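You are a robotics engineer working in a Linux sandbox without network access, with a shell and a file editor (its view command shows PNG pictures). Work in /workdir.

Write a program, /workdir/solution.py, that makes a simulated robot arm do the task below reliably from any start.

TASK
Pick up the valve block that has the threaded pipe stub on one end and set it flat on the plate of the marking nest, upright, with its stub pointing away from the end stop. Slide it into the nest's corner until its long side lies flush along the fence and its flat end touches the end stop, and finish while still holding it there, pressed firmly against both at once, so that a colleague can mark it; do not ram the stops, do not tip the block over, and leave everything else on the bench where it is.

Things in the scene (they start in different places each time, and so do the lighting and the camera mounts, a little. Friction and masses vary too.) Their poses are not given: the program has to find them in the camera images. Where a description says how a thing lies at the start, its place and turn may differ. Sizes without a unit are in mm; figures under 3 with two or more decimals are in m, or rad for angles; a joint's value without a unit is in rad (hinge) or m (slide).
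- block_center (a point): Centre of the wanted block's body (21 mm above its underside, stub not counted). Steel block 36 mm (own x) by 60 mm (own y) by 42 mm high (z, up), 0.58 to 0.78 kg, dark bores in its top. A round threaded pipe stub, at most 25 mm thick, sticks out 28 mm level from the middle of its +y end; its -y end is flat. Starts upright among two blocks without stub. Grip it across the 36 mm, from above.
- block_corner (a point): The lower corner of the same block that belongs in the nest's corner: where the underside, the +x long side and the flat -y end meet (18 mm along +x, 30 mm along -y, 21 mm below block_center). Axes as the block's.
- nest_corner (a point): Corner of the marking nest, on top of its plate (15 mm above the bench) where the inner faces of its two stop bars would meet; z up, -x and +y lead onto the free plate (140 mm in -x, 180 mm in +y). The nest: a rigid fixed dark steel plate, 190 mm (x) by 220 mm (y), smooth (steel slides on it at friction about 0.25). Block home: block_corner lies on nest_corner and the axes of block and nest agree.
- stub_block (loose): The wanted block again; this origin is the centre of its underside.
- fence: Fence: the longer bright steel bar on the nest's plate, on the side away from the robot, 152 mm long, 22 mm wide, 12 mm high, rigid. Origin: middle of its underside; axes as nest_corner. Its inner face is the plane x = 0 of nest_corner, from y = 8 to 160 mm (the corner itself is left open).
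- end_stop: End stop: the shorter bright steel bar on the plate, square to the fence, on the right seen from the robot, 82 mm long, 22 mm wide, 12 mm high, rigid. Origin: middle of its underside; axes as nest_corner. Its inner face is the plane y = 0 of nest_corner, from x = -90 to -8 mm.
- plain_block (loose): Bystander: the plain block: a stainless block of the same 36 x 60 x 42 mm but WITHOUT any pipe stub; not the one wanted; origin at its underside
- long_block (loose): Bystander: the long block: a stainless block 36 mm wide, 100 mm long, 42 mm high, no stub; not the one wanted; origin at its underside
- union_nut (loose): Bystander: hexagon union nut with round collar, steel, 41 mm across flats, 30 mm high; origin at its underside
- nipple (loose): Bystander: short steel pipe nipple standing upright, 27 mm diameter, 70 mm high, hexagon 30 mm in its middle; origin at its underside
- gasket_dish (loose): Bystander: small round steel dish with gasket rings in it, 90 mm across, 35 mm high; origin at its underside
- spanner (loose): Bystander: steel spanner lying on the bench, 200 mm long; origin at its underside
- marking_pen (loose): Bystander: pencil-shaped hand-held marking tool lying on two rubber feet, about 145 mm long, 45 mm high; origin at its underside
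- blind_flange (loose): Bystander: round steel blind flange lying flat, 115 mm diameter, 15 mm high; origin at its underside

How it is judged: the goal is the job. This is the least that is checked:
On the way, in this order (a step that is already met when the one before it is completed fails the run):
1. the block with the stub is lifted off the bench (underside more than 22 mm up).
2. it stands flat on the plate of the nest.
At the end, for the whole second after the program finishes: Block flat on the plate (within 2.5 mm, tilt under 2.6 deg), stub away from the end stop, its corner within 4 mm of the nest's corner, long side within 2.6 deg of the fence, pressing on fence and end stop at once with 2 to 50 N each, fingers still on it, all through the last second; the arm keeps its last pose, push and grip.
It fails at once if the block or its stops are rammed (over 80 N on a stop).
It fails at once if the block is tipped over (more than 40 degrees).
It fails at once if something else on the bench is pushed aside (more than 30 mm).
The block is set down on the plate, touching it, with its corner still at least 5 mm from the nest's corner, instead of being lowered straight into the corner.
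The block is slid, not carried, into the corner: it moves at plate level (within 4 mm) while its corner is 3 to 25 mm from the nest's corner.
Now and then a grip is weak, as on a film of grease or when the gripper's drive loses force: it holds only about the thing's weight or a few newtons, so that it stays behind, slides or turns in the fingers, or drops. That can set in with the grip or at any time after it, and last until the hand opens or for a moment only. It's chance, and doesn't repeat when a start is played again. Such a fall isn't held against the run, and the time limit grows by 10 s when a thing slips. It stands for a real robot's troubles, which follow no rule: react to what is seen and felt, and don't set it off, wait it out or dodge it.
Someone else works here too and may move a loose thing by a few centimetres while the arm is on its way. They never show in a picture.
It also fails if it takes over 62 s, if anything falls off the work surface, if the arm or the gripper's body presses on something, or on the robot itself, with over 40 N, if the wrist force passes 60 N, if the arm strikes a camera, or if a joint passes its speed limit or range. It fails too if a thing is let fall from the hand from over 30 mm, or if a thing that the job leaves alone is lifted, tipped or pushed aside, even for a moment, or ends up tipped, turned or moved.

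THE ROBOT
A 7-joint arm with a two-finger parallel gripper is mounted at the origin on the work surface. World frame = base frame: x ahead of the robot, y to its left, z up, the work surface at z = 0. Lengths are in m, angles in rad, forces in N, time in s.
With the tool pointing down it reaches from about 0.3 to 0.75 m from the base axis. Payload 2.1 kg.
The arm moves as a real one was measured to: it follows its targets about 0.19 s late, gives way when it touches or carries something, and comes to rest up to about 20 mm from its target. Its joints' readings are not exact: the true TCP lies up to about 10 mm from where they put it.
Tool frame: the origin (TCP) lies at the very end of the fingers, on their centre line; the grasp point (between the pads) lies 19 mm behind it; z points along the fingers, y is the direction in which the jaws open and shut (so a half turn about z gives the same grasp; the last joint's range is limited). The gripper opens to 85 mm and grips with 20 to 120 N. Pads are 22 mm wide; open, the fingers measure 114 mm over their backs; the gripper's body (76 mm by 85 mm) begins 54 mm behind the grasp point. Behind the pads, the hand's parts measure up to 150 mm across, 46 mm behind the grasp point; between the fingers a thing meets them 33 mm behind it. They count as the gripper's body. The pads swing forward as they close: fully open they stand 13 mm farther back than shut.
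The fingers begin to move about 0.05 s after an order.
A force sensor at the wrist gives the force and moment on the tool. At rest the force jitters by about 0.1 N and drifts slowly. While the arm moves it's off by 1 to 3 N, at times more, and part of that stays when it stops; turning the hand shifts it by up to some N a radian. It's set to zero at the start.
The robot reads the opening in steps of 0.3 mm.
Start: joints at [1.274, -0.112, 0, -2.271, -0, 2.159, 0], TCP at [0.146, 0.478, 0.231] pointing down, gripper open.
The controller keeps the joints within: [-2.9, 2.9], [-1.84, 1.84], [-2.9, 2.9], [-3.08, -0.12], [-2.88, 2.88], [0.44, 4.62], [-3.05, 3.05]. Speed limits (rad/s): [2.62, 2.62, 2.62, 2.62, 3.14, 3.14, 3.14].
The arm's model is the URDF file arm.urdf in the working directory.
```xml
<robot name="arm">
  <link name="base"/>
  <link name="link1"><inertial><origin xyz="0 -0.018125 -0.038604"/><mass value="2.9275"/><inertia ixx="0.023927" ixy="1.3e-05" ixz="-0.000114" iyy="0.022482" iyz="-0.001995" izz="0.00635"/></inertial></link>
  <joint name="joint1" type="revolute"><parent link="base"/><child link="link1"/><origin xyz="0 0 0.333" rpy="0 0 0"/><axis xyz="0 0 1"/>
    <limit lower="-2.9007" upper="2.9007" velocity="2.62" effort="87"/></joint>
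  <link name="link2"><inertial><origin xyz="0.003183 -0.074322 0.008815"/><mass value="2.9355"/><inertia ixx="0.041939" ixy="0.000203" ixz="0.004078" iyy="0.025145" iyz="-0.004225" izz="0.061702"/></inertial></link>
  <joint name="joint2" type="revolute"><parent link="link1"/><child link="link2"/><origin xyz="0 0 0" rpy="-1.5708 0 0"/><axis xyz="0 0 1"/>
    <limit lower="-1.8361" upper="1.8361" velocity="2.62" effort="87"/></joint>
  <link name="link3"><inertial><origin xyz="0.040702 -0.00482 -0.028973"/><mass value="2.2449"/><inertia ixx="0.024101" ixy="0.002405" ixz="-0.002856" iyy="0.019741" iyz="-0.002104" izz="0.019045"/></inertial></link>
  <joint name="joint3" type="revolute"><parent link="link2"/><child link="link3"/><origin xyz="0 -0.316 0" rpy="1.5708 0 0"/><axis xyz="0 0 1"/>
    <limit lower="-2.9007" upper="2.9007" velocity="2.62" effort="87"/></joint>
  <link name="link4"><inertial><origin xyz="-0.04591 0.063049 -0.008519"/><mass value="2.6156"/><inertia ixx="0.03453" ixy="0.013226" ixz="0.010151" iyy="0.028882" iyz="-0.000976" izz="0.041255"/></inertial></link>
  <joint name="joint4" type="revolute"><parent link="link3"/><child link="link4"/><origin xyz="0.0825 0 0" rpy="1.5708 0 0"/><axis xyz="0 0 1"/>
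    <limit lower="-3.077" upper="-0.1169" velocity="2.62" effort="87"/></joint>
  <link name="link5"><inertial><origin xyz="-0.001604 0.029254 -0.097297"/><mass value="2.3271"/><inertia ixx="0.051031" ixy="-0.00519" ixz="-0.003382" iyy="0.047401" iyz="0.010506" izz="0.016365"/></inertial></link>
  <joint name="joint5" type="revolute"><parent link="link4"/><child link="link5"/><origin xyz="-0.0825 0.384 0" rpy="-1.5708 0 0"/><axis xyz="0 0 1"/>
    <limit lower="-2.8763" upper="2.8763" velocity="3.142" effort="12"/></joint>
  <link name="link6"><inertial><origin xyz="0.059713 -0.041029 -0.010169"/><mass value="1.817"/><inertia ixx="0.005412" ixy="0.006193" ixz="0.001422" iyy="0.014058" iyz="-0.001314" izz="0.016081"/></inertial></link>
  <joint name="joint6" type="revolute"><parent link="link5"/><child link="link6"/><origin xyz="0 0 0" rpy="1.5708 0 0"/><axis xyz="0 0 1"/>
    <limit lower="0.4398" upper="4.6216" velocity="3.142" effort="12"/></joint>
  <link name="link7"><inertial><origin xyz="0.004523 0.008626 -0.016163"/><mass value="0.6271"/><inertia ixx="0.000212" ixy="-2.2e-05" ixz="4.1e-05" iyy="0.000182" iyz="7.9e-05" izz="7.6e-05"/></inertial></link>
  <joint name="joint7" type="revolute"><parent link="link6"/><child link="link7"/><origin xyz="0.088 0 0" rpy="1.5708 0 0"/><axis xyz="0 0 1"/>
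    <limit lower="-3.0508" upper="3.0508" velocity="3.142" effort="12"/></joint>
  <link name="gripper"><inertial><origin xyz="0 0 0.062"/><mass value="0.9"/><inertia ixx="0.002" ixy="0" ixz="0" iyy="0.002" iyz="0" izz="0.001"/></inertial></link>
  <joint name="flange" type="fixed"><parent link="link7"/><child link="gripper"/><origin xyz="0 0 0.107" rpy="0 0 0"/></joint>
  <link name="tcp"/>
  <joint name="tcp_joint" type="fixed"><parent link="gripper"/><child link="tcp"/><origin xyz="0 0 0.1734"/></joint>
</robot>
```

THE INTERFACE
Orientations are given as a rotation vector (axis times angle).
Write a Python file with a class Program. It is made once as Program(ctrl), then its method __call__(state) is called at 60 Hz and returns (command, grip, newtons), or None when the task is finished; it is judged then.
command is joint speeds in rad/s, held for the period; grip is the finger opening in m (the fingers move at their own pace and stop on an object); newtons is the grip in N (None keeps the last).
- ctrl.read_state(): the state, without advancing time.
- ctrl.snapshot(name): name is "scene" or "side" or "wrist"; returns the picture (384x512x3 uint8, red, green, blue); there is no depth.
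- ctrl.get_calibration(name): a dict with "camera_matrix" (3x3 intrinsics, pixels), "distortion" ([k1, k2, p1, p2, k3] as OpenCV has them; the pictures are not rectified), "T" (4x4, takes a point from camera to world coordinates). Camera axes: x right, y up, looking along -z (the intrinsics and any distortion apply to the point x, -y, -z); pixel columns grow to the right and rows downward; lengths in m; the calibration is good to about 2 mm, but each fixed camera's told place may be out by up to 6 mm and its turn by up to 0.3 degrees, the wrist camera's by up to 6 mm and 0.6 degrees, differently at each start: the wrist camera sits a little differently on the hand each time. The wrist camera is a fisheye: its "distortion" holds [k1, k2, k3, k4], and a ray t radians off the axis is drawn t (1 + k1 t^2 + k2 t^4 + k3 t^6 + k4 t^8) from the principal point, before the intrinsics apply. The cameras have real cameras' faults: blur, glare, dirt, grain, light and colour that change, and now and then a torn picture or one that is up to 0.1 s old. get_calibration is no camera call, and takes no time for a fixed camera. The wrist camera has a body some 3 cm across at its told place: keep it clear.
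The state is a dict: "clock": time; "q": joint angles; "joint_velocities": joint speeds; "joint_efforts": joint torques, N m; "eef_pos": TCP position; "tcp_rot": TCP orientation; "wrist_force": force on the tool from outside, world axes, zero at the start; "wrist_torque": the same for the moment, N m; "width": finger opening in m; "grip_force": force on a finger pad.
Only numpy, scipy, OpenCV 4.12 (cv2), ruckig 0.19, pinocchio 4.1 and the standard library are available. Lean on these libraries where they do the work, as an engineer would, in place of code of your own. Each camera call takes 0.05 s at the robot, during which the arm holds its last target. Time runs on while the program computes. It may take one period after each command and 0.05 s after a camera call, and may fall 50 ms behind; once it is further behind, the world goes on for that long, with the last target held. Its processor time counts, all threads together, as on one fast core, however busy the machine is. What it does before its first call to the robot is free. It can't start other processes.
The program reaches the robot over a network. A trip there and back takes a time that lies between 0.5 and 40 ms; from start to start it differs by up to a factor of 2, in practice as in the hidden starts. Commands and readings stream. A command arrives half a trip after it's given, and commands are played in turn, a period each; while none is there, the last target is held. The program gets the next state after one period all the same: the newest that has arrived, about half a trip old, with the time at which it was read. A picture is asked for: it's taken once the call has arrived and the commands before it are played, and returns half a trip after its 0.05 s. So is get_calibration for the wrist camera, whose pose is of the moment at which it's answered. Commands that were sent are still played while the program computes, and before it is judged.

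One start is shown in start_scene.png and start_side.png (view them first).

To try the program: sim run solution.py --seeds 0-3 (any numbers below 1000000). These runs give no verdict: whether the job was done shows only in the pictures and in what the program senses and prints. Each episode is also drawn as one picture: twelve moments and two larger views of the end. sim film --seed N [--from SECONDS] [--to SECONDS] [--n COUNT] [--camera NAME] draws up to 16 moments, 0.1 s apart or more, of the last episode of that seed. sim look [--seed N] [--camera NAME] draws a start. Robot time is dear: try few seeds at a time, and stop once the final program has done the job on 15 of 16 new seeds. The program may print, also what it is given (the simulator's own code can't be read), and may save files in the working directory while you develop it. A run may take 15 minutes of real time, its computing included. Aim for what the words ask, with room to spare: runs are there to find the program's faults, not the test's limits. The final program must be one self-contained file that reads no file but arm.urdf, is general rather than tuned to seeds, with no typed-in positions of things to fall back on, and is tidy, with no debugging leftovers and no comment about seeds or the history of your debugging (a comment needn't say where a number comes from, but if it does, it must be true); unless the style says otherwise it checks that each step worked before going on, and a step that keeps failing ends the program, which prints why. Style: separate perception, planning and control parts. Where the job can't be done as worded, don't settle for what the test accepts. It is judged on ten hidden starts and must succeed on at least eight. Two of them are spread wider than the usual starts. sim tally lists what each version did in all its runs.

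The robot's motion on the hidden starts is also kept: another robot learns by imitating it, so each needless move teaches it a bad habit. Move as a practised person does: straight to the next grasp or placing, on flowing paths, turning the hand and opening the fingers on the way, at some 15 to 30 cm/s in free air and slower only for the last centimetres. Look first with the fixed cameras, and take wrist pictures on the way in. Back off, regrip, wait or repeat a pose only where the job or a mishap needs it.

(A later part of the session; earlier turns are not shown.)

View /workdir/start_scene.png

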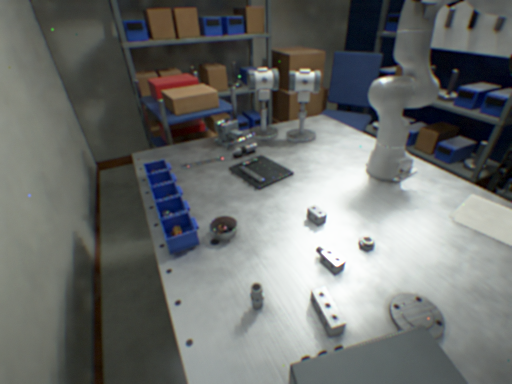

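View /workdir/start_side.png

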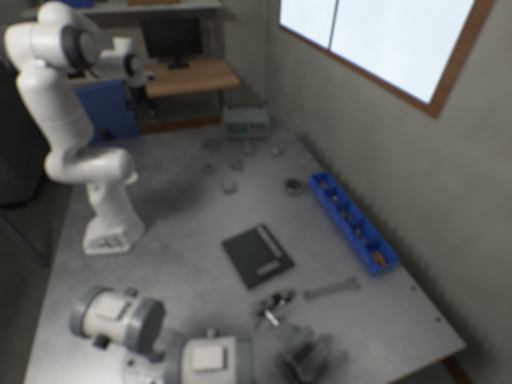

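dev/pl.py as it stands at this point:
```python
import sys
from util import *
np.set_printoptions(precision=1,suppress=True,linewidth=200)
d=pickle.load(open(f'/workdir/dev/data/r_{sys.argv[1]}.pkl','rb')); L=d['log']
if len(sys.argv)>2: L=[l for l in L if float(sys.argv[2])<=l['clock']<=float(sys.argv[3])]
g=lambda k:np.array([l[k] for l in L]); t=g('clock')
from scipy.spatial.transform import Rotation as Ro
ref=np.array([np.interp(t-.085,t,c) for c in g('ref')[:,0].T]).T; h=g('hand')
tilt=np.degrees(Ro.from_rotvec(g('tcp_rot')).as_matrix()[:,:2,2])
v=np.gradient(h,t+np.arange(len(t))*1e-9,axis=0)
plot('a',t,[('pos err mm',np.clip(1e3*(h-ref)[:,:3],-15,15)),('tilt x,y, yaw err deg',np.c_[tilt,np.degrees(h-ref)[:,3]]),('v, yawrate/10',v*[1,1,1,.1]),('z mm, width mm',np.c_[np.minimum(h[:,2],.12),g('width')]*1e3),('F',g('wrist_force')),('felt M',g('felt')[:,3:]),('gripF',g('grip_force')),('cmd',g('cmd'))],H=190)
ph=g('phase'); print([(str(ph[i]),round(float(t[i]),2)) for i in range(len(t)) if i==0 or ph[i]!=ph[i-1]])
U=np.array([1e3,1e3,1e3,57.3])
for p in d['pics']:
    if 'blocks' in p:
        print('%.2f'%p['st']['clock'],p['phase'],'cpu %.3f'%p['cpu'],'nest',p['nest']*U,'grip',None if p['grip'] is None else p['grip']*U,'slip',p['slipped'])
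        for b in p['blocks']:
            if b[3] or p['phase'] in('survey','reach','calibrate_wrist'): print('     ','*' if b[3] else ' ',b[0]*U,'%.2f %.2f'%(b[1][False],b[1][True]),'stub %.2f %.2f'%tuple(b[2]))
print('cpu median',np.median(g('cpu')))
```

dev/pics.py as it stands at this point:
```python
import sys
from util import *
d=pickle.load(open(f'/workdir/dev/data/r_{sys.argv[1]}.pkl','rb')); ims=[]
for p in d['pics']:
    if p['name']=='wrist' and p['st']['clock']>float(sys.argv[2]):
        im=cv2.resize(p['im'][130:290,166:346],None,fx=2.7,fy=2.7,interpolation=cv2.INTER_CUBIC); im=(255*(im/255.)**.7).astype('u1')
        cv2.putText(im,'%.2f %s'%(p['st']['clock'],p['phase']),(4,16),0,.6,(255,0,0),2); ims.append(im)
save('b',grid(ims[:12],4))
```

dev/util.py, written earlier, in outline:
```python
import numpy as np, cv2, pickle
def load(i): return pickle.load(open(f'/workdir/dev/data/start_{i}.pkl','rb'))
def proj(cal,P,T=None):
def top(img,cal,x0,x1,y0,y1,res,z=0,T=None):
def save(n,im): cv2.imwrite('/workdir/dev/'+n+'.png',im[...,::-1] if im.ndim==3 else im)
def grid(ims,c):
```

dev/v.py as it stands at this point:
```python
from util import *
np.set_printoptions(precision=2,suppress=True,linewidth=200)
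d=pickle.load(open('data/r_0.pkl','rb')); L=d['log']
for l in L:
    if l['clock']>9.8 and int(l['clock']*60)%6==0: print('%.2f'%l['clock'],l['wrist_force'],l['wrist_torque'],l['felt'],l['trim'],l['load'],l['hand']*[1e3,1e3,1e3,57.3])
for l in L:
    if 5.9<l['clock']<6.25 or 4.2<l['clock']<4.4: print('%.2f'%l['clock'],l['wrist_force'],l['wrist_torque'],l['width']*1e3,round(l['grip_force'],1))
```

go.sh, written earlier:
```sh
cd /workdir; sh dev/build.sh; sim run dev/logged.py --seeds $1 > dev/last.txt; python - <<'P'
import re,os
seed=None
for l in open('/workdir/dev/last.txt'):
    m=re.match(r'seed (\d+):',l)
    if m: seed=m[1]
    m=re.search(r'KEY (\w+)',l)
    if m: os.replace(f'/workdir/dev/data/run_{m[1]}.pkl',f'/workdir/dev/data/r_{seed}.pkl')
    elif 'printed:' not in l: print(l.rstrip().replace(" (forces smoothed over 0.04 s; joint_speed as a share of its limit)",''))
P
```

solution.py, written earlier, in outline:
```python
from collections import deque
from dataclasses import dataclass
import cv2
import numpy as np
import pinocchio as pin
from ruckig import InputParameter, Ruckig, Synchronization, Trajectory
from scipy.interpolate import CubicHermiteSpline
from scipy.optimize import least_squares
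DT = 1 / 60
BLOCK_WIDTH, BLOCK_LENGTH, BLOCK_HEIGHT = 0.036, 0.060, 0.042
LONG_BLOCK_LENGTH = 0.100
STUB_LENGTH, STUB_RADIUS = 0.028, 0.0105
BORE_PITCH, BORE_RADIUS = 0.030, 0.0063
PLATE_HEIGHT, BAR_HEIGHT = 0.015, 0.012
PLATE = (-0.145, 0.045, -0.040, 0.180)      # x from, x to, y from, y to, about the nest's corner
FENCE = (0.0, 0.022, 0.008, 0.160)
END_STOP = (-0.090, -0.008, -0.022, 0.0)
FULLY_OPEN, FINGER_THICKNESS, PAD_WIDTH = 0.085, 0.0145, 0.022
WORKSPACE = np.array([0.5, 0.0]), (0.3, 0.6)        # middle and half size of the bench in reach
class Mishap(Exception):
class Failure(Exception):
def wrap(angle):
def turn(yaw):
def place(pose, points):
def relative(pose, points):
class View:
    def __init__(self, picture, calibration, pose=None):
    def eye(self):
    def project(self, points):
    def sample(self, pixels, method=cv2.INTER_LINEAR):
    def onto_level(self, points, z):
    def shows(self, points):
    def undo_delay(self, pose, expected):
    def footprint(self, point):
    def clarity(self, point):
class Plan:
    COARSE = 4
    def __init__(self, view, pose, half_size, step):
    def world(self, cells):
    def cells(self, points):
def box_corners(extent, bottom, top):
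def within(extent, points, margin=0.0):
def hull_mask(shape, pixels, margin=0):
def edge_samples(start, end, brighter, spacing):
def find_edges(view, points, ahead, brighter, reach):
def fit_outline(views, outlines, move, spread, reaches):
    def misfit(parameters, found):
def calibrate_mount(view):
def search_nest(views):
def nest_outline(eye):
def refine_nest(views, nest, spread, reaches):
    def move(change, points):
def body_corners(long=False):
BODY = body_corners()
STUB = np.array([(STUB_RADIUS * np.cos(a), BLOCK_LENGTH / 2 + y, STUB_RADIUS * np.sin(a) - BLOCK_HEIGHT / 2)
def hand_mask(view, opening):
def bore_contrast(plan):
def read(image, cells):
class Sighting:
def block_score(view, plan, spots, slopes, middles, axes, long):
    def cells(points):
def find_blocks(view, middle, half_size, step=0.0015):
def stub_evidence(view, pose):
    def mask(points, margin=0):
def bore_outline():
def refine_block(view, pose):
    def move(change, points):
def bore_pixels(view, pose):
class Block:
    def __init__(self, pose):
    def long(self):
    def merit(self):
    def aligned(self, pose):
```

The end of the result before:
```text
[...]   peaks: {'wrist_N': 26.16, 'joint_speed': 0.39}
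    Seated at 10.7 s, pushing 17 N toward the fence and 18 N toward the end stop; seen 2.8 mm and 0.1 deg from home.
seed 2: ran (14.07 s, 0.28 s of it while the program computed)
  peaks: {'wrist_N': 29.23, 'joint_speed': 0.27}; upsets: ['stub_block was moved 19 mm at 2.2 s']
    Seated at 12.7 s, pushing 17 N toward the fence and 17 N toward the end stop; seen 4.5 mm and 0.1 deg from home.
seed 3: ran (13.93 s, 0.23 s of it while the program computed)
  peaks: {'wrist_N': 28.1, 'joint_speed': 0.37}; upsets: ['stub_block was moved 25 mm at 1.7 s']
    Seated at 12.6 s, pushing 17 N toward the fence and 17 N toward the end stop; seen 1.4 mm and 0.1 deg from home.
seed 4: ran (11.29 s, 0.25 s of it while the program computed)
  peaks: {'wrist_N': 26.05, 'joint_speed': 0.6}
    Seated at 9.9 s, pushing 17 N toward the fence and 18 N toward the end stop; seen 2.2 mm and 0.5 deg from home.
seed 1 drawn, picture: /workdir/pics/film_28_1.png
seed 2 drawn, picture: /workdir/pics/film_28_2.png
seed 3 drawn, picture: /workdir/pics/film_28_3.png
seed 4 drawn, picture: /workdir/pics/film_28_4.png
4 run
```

```bash
cd /workdir/dev; sed -i 's/t-.085/t-.09/' pl.py; python pl.py 3; cp a.png c.png; python pl.py 2; python pics.py 2 2
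```

View /workdir/dev/a.png

View /workdir/dev/b.png

```text
[('survey', 0.21), ('wait_until', 0.4), ('descend', 3.2), ('wait_until', 3.95), ('close_hand', 4.05), ('lift', 4.32), ('carry', 4.78), ('set_down', 7.2), ('slide_home', 7.88), ('job', 12.57)]
0.21 survey cpu 0.333 nest [ 585.5 -257.    14.5  -10.2] grip None slip 0.0
        [542.4 365.4  42.  151.9] 0.00 1.07 stub 0.00 0.00
      * [605.6 252.3  42.   45.3] 0.58 0.00 stub 0.78 -0.60
        [ 395.9  128.4   42.  -177.1] 0.61 0.00 stub -0.34 -0.60
        [ 751.2  546.8   42.  -100.3] 0.10 0.00 stub 0.00 -0.12
        [399.5 221.2  42.  -61.9] 0.12 0.00 stub -0.26 -0.32
1.77 reach cpu 0.032 nest [ 585.5 -257.    14.5  -10.2] grip None slip 0.0
        [544.2 370.4  42.  151.2] 0.00 1.42 stub 0.00 0.00
      * [606.5 254.   42.   45. ] 1.06 0.00 stub 1.46 -0.98
        [ 396.   130.3   42.  -174.3] 1.43 0.00 stub -0.90 -1.59
        [ 751.2  546.8   42.  -100.3] 0.10 0.00 stub 0.00 -0.12
        [399.5 221.2  42.  -61.9] 0.05 0.00 stub -0.11 -0.13
        [759.3  80.5  42.  -56.3] 0.03 0.00 stub 0.02 -0.05
2.37 reach cpu 0.030 nest [ 585.5 -257.    14.5  -10.2] grip None slip 0.0
        [544.1 369.7  42.  153.9] 0.00 2.24 stub 0.00 0.00
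      * [610.4 266.8  42.   47.5] 1.49 0.00 stub 2.00 -1.98
        [ 396.8  129.4   42.  -174. ] 2.20 0.00 stub -1.68 -2.00
        [ 751.2  546.8   42.  -100.3] 0.10 0.00 stub 0.00 -0.12
        [399.5 221.2  42.  -61.9] 0.05 0.00 stub -0.11 -0.13
        [765.9  85.   42.  -80.4] 0.29 0.00 stub -0.23 -0.38
3.20 reach cpu 0.047 nest [ 585.5 -257.    14.5  -10.2] grip None slip 0.0
        [558.8 332.4  42.  -26.5] 0.56 2.24 stub 0.00 -0.41
      * [593.2 273.   43.3  46.7] 2.14 0.00 stub 2.00 -2.00
        [ 399.9  124.    42.  -175. ] 2.99 0.00 stub -2.00 -2.00
        [ 751.2  546.8   42.  -100.3] 0.10 0.00 stub 0.00 -0.12
        [399.5 221.2  42.  -61.9] 0.05 0.00 stub -0.11 -0.13
        [761.1  83.8  42.  -97.8] 0.63 0.00 stub -0.69 -0.85
3.57 descend cpu 0.013 nest [ 585.5 -257.    14.5  -10.2] grip None slip 0.0
      * [590.5 274.5  43.3  46. ] 2.14 0.00 stub 2.00 -2.00
4.32 close_hand cpu 0.032 nest [ 585.5 -257.    18.8  -10.2] grip [  0.    2.8 -26.2  90. ] slip 0.0
      * [591.9 273.9  45.8  46.2] 2.14 0.00 stub 2.00 -2.00
7.20 look_at_nest cpu 0.044 nest [ 592.7 -258.2   18.2   -8.8] grip [  0.    2.8 -26.2  90. ] slip 0.08942604011078681
      * [ 555.  -193.1   94.5  -10.3] 2.14 0.00 stub 2.00 -2.00
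12.57 look_at_nest cpu 0.041 nest [ 592.2 -258.2   17.4   -8.8] grip [  0.    2.8 -26.2  90. ] slip 0.22941351171487484
      * [ 577.9 -225.    60.8   -8.8] 2.14 0.00 stub 2.00 -2.00
cpu median 0.0
[('survey', 0.19), ('wait_until', 0.42), ('descend', 3.81), ('wait_until', 4.51), ('close_hand', 4.61), ('lift', 4.86), ('carry', 5.33), ('set_down', 7.98), ('slide_home', 8.8), ('job', 12.7)]
0.19 survey cpu 0.380 nest [ 624.3 -336.4   14.8   14.6] grip None slip 0.0
        [604.7 128.9  42.  175.9] 0.00 0.53 stub 0.00 0.00
      * [628.  258.1  42.   92.4] 0.69 0.00 stub 0.53 -0.62
        [482.9 170.9  42.  174. ] 0.76 0.00 stub -0.54 -0.82
1.85 reach cpu 0.023 nest [ 624.3 -336.4   14.8   14.6] grip None slip 0.0
        [616.9 128.6  42.  177.6] 0.00 1.00 stub 0.00 0.00
      * [637.7 261.   42.   93.3] 1.00 0.00 stub 0.85 -0.73
        [488.9 172.2  42.  174.1] 1.64 0.00 stub -0.97 -1.52
2.45 reach cpu 0.025 nest [ 624.3 -336.4   14.8   14.6] grip None slip 0.0
        [615.6 122.7  42.  177.1] 0.00 1.73 stub 0.00 0.00
      * [637.7 261.   42.   93.3] 1.00 0.00 stub 0.85 -0.73
        [489.5 165.3  42.  174.1] 2.43 0.00 stub -1.62 -2.00
3.14 reach cpu 0.058 nest [ 624.3 -336.4   14.8   14.6] grip None slip 0.0
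        [609.7 117.9  42.  176.3] 0.00 2.53 stub 0.00 0.00
      * [644.9 240.7  44.4  92.7] 1.47 0.00 stub 1.62 -1.42
        [486.4 161.7  42.  171.1] 3.37 0.00 stub -2.00 -2.00
3.81 reach cpu 0.048 nest [ 624.3 -336.4   14.8   14.6] grip None slip 0.0
        [610.4 119.2  44.4 175.8] 0.00 3.34 stub 0.00 0.00
      * [646.6 241.7  48.3  93.3] 1.99 0.00 stub 2.00 -1.97
        [488.1 160.5  44.4 174.3] 4.34 0.00 stub -2.00 -2.00
4.86 close_hand cpu 0.031 nest [ 624.3 -336.4   21.8   14.6] grip [ -0.3   2.2 -24.4 -90. ] slip 0.0
      * [645.7 242.2  48.8  93.1] 1.99 0.00 stub 2.00 -1.97
7.98 look_at_nest cpu 0.052 nest [ 625.7 -349.5   21.3   16. ] grip [ -0.3   2.2 -24.4 -90. ] slip 0.25374418152983624
      * [ 570.1 -290.4   98.    14.6] 1.99 0.00 stub 2.00 -1.97
12.70 look_at_nest cpu 0.049 nest [ 626.  -351.7   20.4   16. ] grip [ -0.3   2.2 -24.4 -90. ] slip 0.34387269032676376
      * [ 599.9 -323.3   64.3   15.9] 1.99 0.00 stub 2.00 -1.97
cpu median 0.0
```

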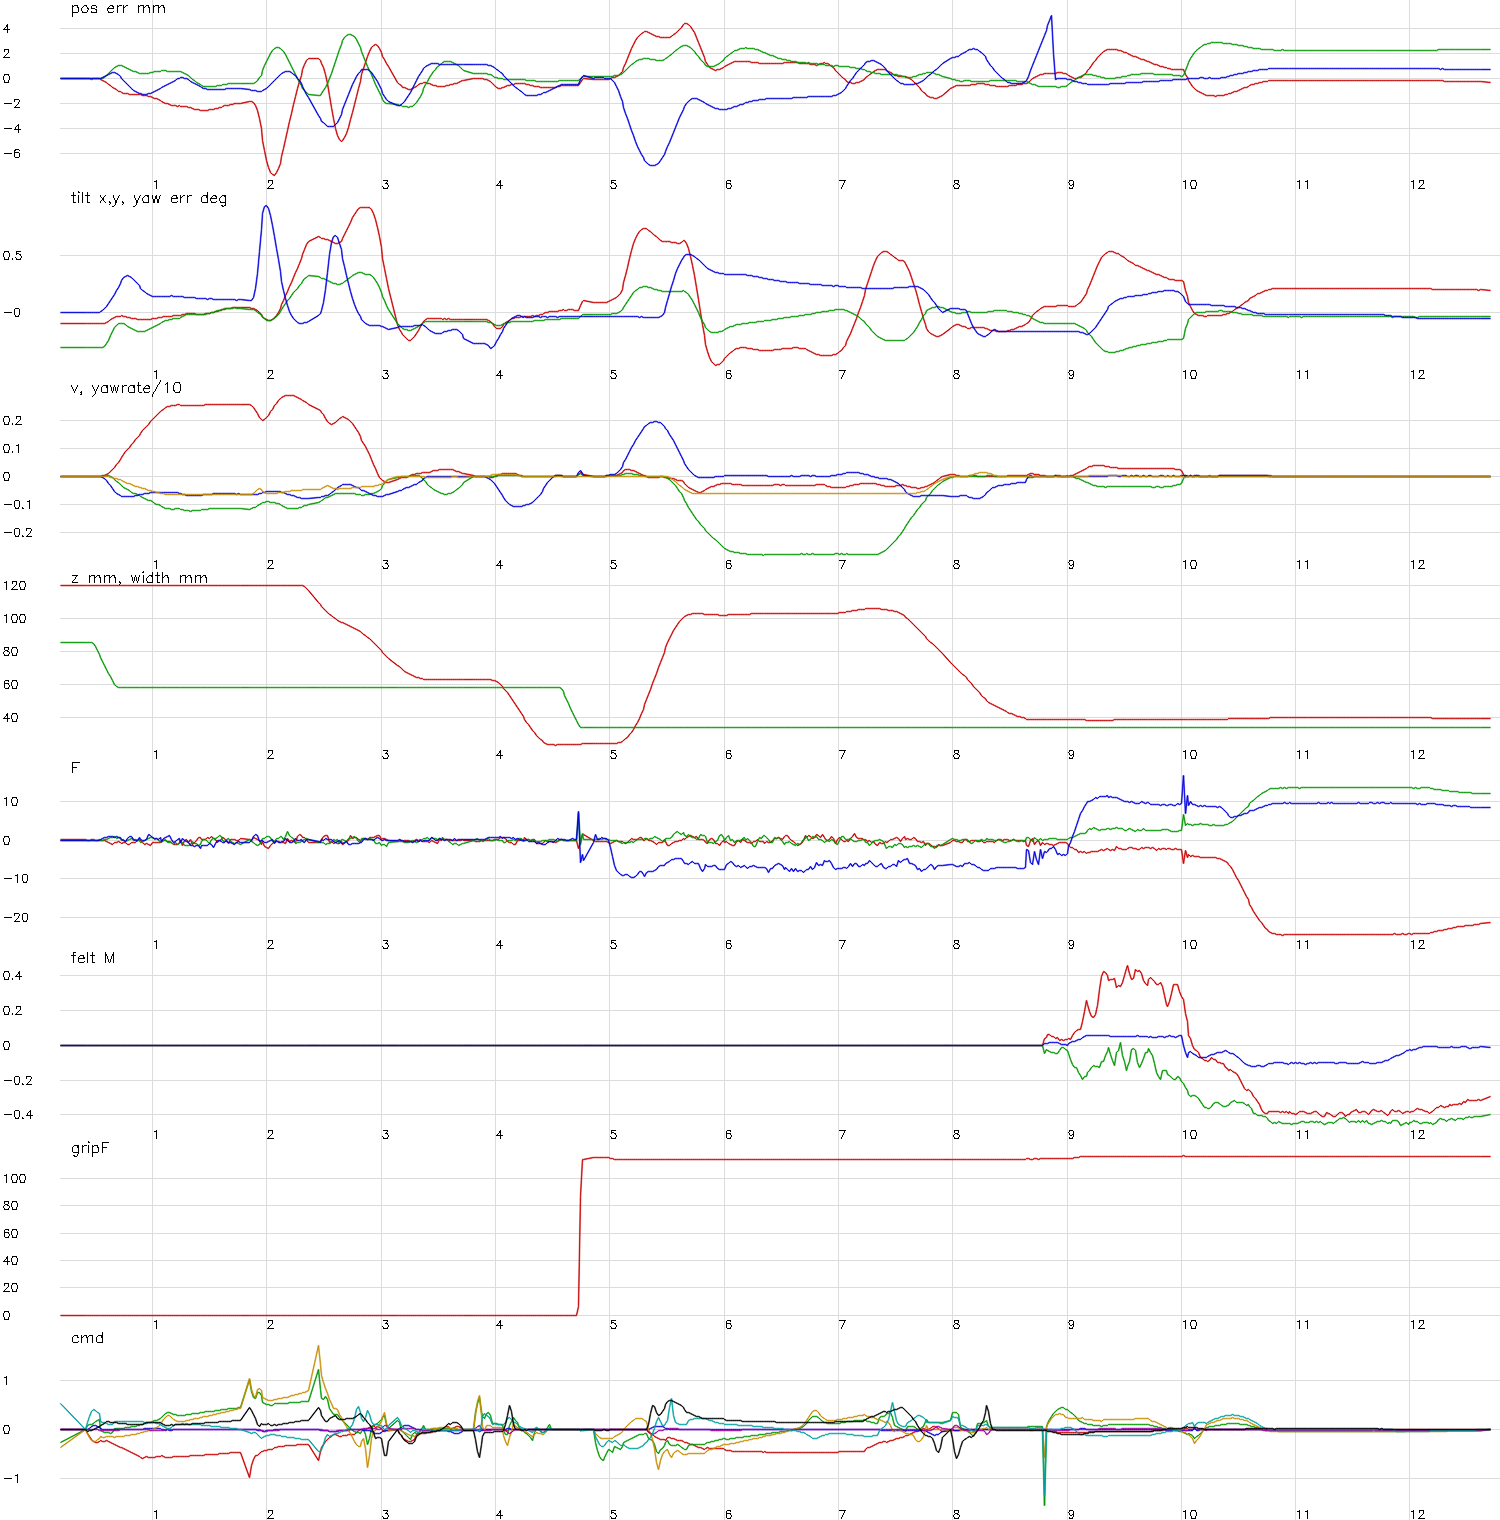

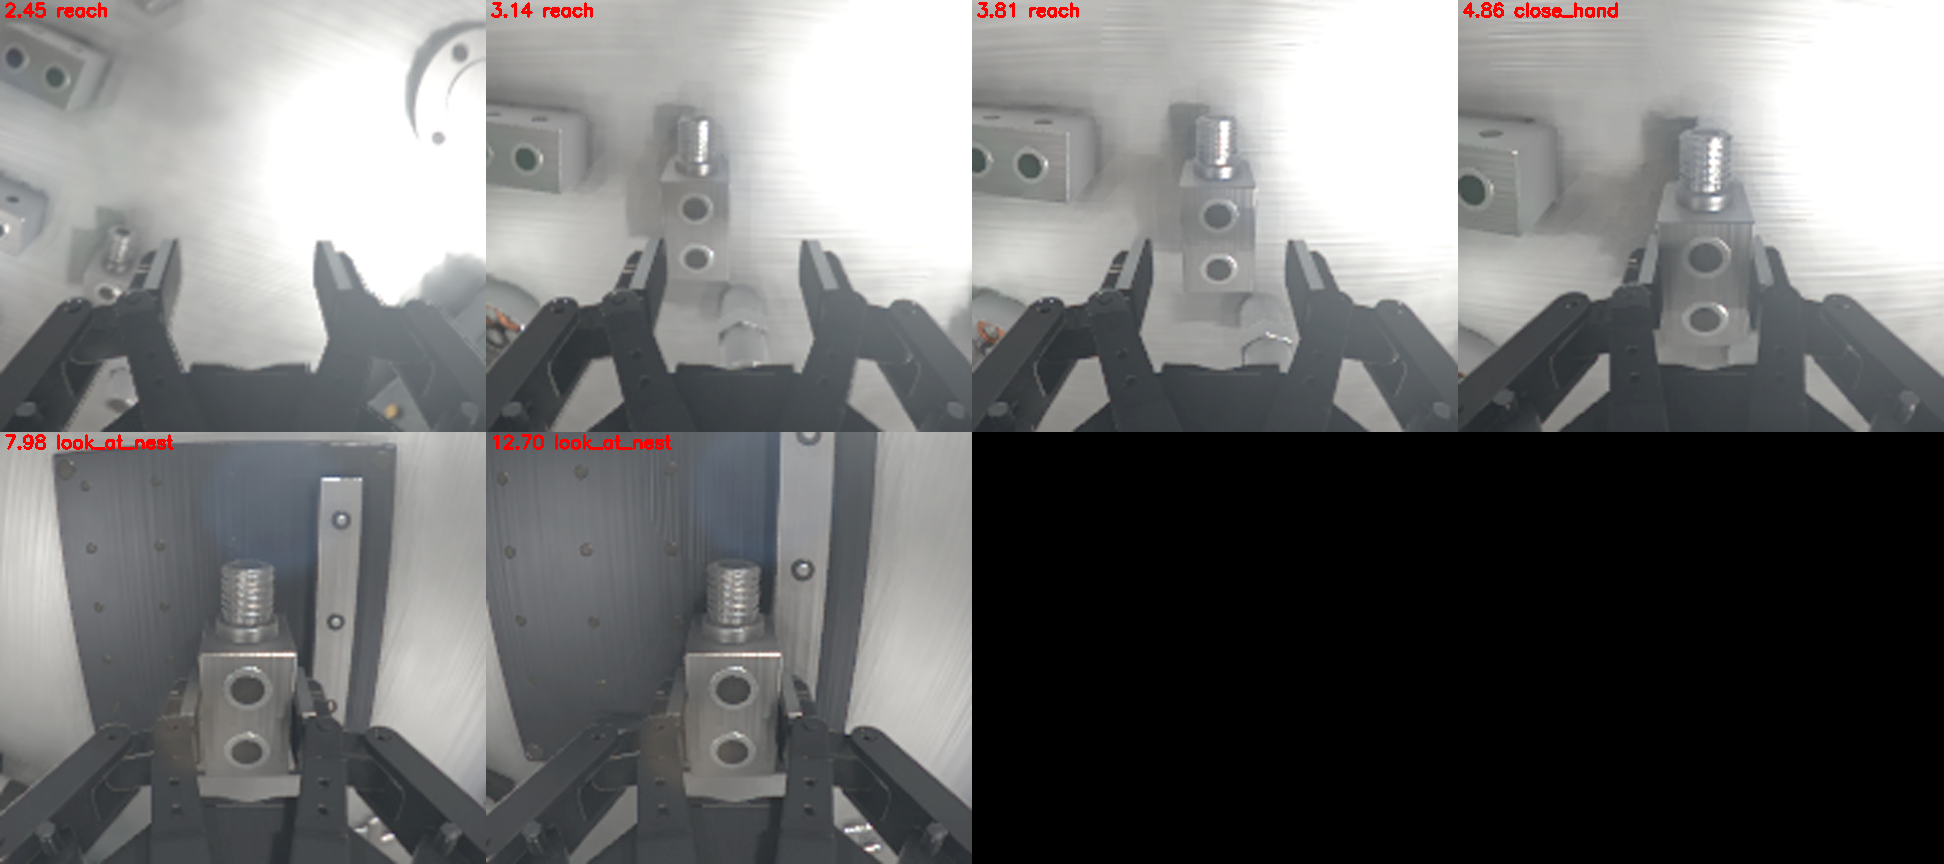

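```bash
cd /workdir/dev; cat > audit.py <<'E'
import os,sys,pickle; os.chdir('/workdir'); sys.path.insert(0,'.'); sys.dont_write_bytecode=True
from solution import *
from util import save,grid
np.set_printoptions(precision=1,suppress=True,linewidth=200)
def SE(st): return pin.SE3(pin.exp3(st['tcp_rot']),st['eef_pos']).homogeneous
def mv(pose):
    return lambda p,x:(x@pin.exp3(p[3:6]).T+p[:3])@turn(pose[3]).T+pose[:3]
ims=[]
for s in sys.argv[1:]:
    d=pickle.load(open(f'dev/data/r_{s}.pkl','rb')); p=d['pics'][-1]
    if p.get('grip') is None: print(s,'no grip at end'); continue
    v=View(p['im'],d['cal']['wrist'],d['mount']); v.hidden=hand_mask(v,.035); M=SE(p['st']); v.pose=M@d['mount']
    held=block_for(hand_pose(M),p['grip']); n=p['nest']
    v2=View(p['im'],d['cal']['wrist'],v.pose)
    for part in (BODY,STUB): v.hidden|=hull_mask(v.hidden.shape,v.project(place(held,part)),2)
    c,f=fit_outline([v],[nest_outline(relative(n,v.eye))],mv(n),np.array([.05]*3+[.2]*3),(4,3,2,2))
    b=refine_block(v2,held); corner=place(b,(.018,-.03,-.042))
    Rn=turn(n[3])@pin.exp3(c[3:]); o=mv(n)(c,np.zeros(3)); rel=(corner-o)@Rn
    tool=np.degrees((M[:3,2]@Rn)[:2]); L=d['log'][-1]
    print(s,'AB'[int(p['grip'][3]>0)],'plate tilt in robot frame',np.degrees(c[3:5]),'hand tilt vs plate',tool,'corner',rel*1e3,'yaw',np.degrees([wrap(b[3]-n[3]-c[5])]),'n',f,'felt',L['felt'][:3],L['felt'][3:].round(2).tolist())
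    pl=Plan(v2,np.r_[place(n,(-.02,.04,.012)),n[3]],(.075,.085),.0004); im=cv2.cvtColor(cv2.normalize(pl.image,None,0,255,cv2.NORM_MINMAX).astype('u1'),cv2.COLOR_GRAY2RGB); cv2.putText(im,s,(4,18),0,.6,(255,0,0),2); ims.append(im)
save('b',grid(ims,4))
E
python audit.py 0 1 2 3 4; cd ..; sim film --seed 2 --from 12.5 --to 12.7 --n 1 --camera side
```

View /workdir/pics/film_28_2.png

```text
0 B plate tilt in robot frame [ 0.8 -1.3] hand tilt vs plate [-1.2 -0.8] corner [-0.8  0.   0.4] yaw [-0.7] n 51 felt [ 14.9 -16.5 -14.8] [1.57, 0.86, -0.02]
1 B plate tilt in robot frame [-0.9 -1.4] hand tilt vs plate [-1.   0.1] corner [ 0.  -2.4  3.8] yaw [-0.] n 58 felt [ 17.6 -17.3 -13.9] [-0.41, -0.11, -0.08]
2 A plate tilt in robot frame [-1.7 -0. ] hand tilt vs plate [0.1 1.6] corner [-0.5  1.8  3.3] yaw [-0.1] n 71 felt [ 16.8 -17.1 -14.1] [-0.3, -0.4, -0.01]
3 B plate tilt in robot frame [-0.2 -1.7] hand tilt vs plate [-1.5  0.1] corner [-0.3  0.4  0.5] yaw [0.3] n 57 felt [ 16.8 -16.6 -14.4] [-0.28, -0.15, -0.13]
4 B plate tilt in robot frame [-1.  -1.4] hand tilt vs plate [-0.9  0.2] corner [ 0.1 -0.9  2.5] yaw [0.2] n 58 felt [ 17.4 -17.5 -13.7] [-0.44, -0.13, -0.03]
picture: /workdir/pics/part_0_2.png
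```

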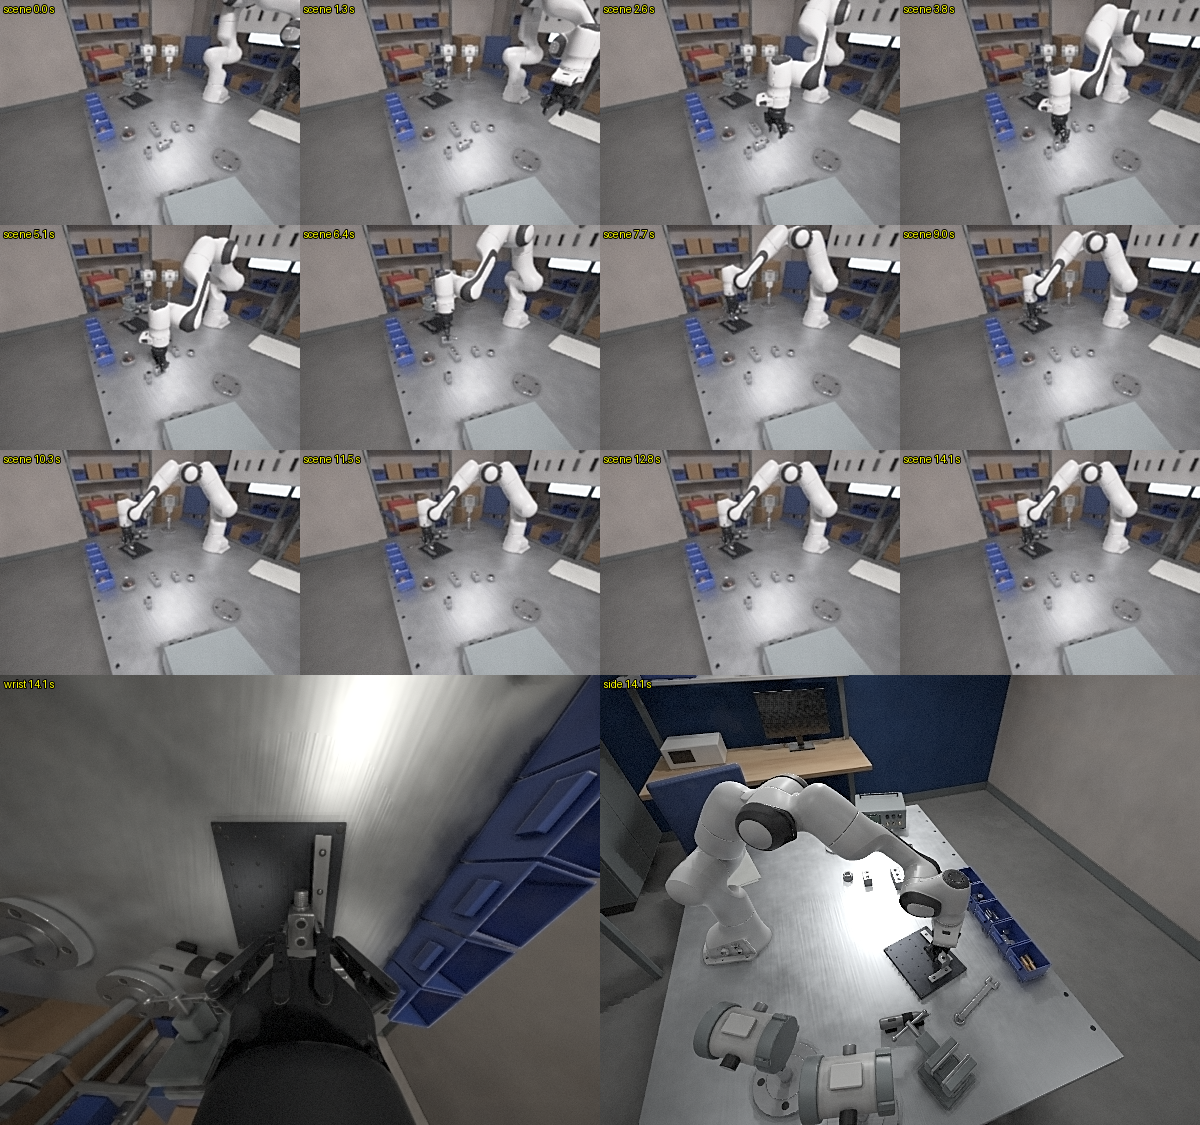

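```bash
cd /workdir/dev; cat logged.py > rock.py; cat >> rock.py <<'E'
import pinocchio as pin
Base=Program
class Program(Base):
    def slide_home(s,zero):
        arm=s.arm; seat=arm.seat=S.Seat(s.scene.nest,s.grip,zero); seat.MOMENT_GAIN=0; seat.UPRIGHT_GAIN=np.array([150.,150,80]); t0=arm.now; tilt=np.zeros(3)
        def pe(hand,q):
            tool=arm.frame(q,arm.tcp); R=pin.exp3(seat.axes@tilt)
            return np.r_[hand[:3]-tool.translation,pin.log3(R@S.turn(hand[3])@np.diag([1.,-1,-1])@tool.rotation.T)]
        arm.pose_error=pe
        while arm.now<t0+8.6:
            t=arm.now-t0-.6; tilt[:]=0
            if t>0: tilt[int(t>4)]=.05*np.sin(t*np.pi/2)
            seat.push=np.r_[0,0,-14*S.smoothstep((arm.now-t0)/.3)]; arm.load=seat.push+[0,0,s.weight]
            yield
        raise S.Failure('experiment over')
E
sed 's/logged.py/rock.py/; s/r_{seed}/rock_{seed}/' go.sh > go_rock.sh; sh go_rock.sh 1-2; cat > v.py <<'E'
from util import *
import pinocchio as pin
ser=[]
for s in (1,2):
    d=pickle.load(open(f'data/rock_{s}.pkl','rb')); L=[l for l in d['log'] if l['phase']=='slide_home']; yaw=[p for p in d['pics'] if 'nest' in p][-1]['nest'][3]
    c,n=np.cos(yaw),np.sin(yaw); A=np.array([[c,-n,0],[n,c,0],[0,0,1]]); t=np.array([l['clock'] for l in L]); t-=t[0]
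    z=np.array([pin.exp3(l['tcp_rot'])[:,2]@A for l in L]); M=np.array([l['felt'][3:]@A for l in L]); F=np.array([l['felt'][2] for l in L])
    ser+=[(f'{s} tilt about x,y deg',np.degrees(np.c_[z[:,1],-z[:,0]])[:510]),('CoP mm',np.clip(1e3*M[:,:2]/-np.minimum(F[:,None],-3),-45,45)[:510]),('z',np.array([l['hand'][2] for l in L])[:510]*1e3)]
plot('a',t[:510],ser)
E
python v.py
```

View /workdir/dev/a.png

```text
seed 1: ran (18.53 s, 0.22 s of it while the program computed)
  peaks: {'wrist_N': 12.06, 'joint_speed': 0.36}
    Giving up at 17.2 s: experiment over.
seed 2: ran (18.57 s, 0.19 s of it while the program computed)
  peaks: {'wrist_N': 11.11, 'joint_speed': 0.27}; upsets: ['stub_block was moved 19 mm at 2.2 s']
    Giving up at 17.3 s: experiment over.
seed 1 drawn, picture: /workdir/pics/film_30_1.png
seed 2 drawn, picture: /workdir/pics/film_30_2.png
2 run
```

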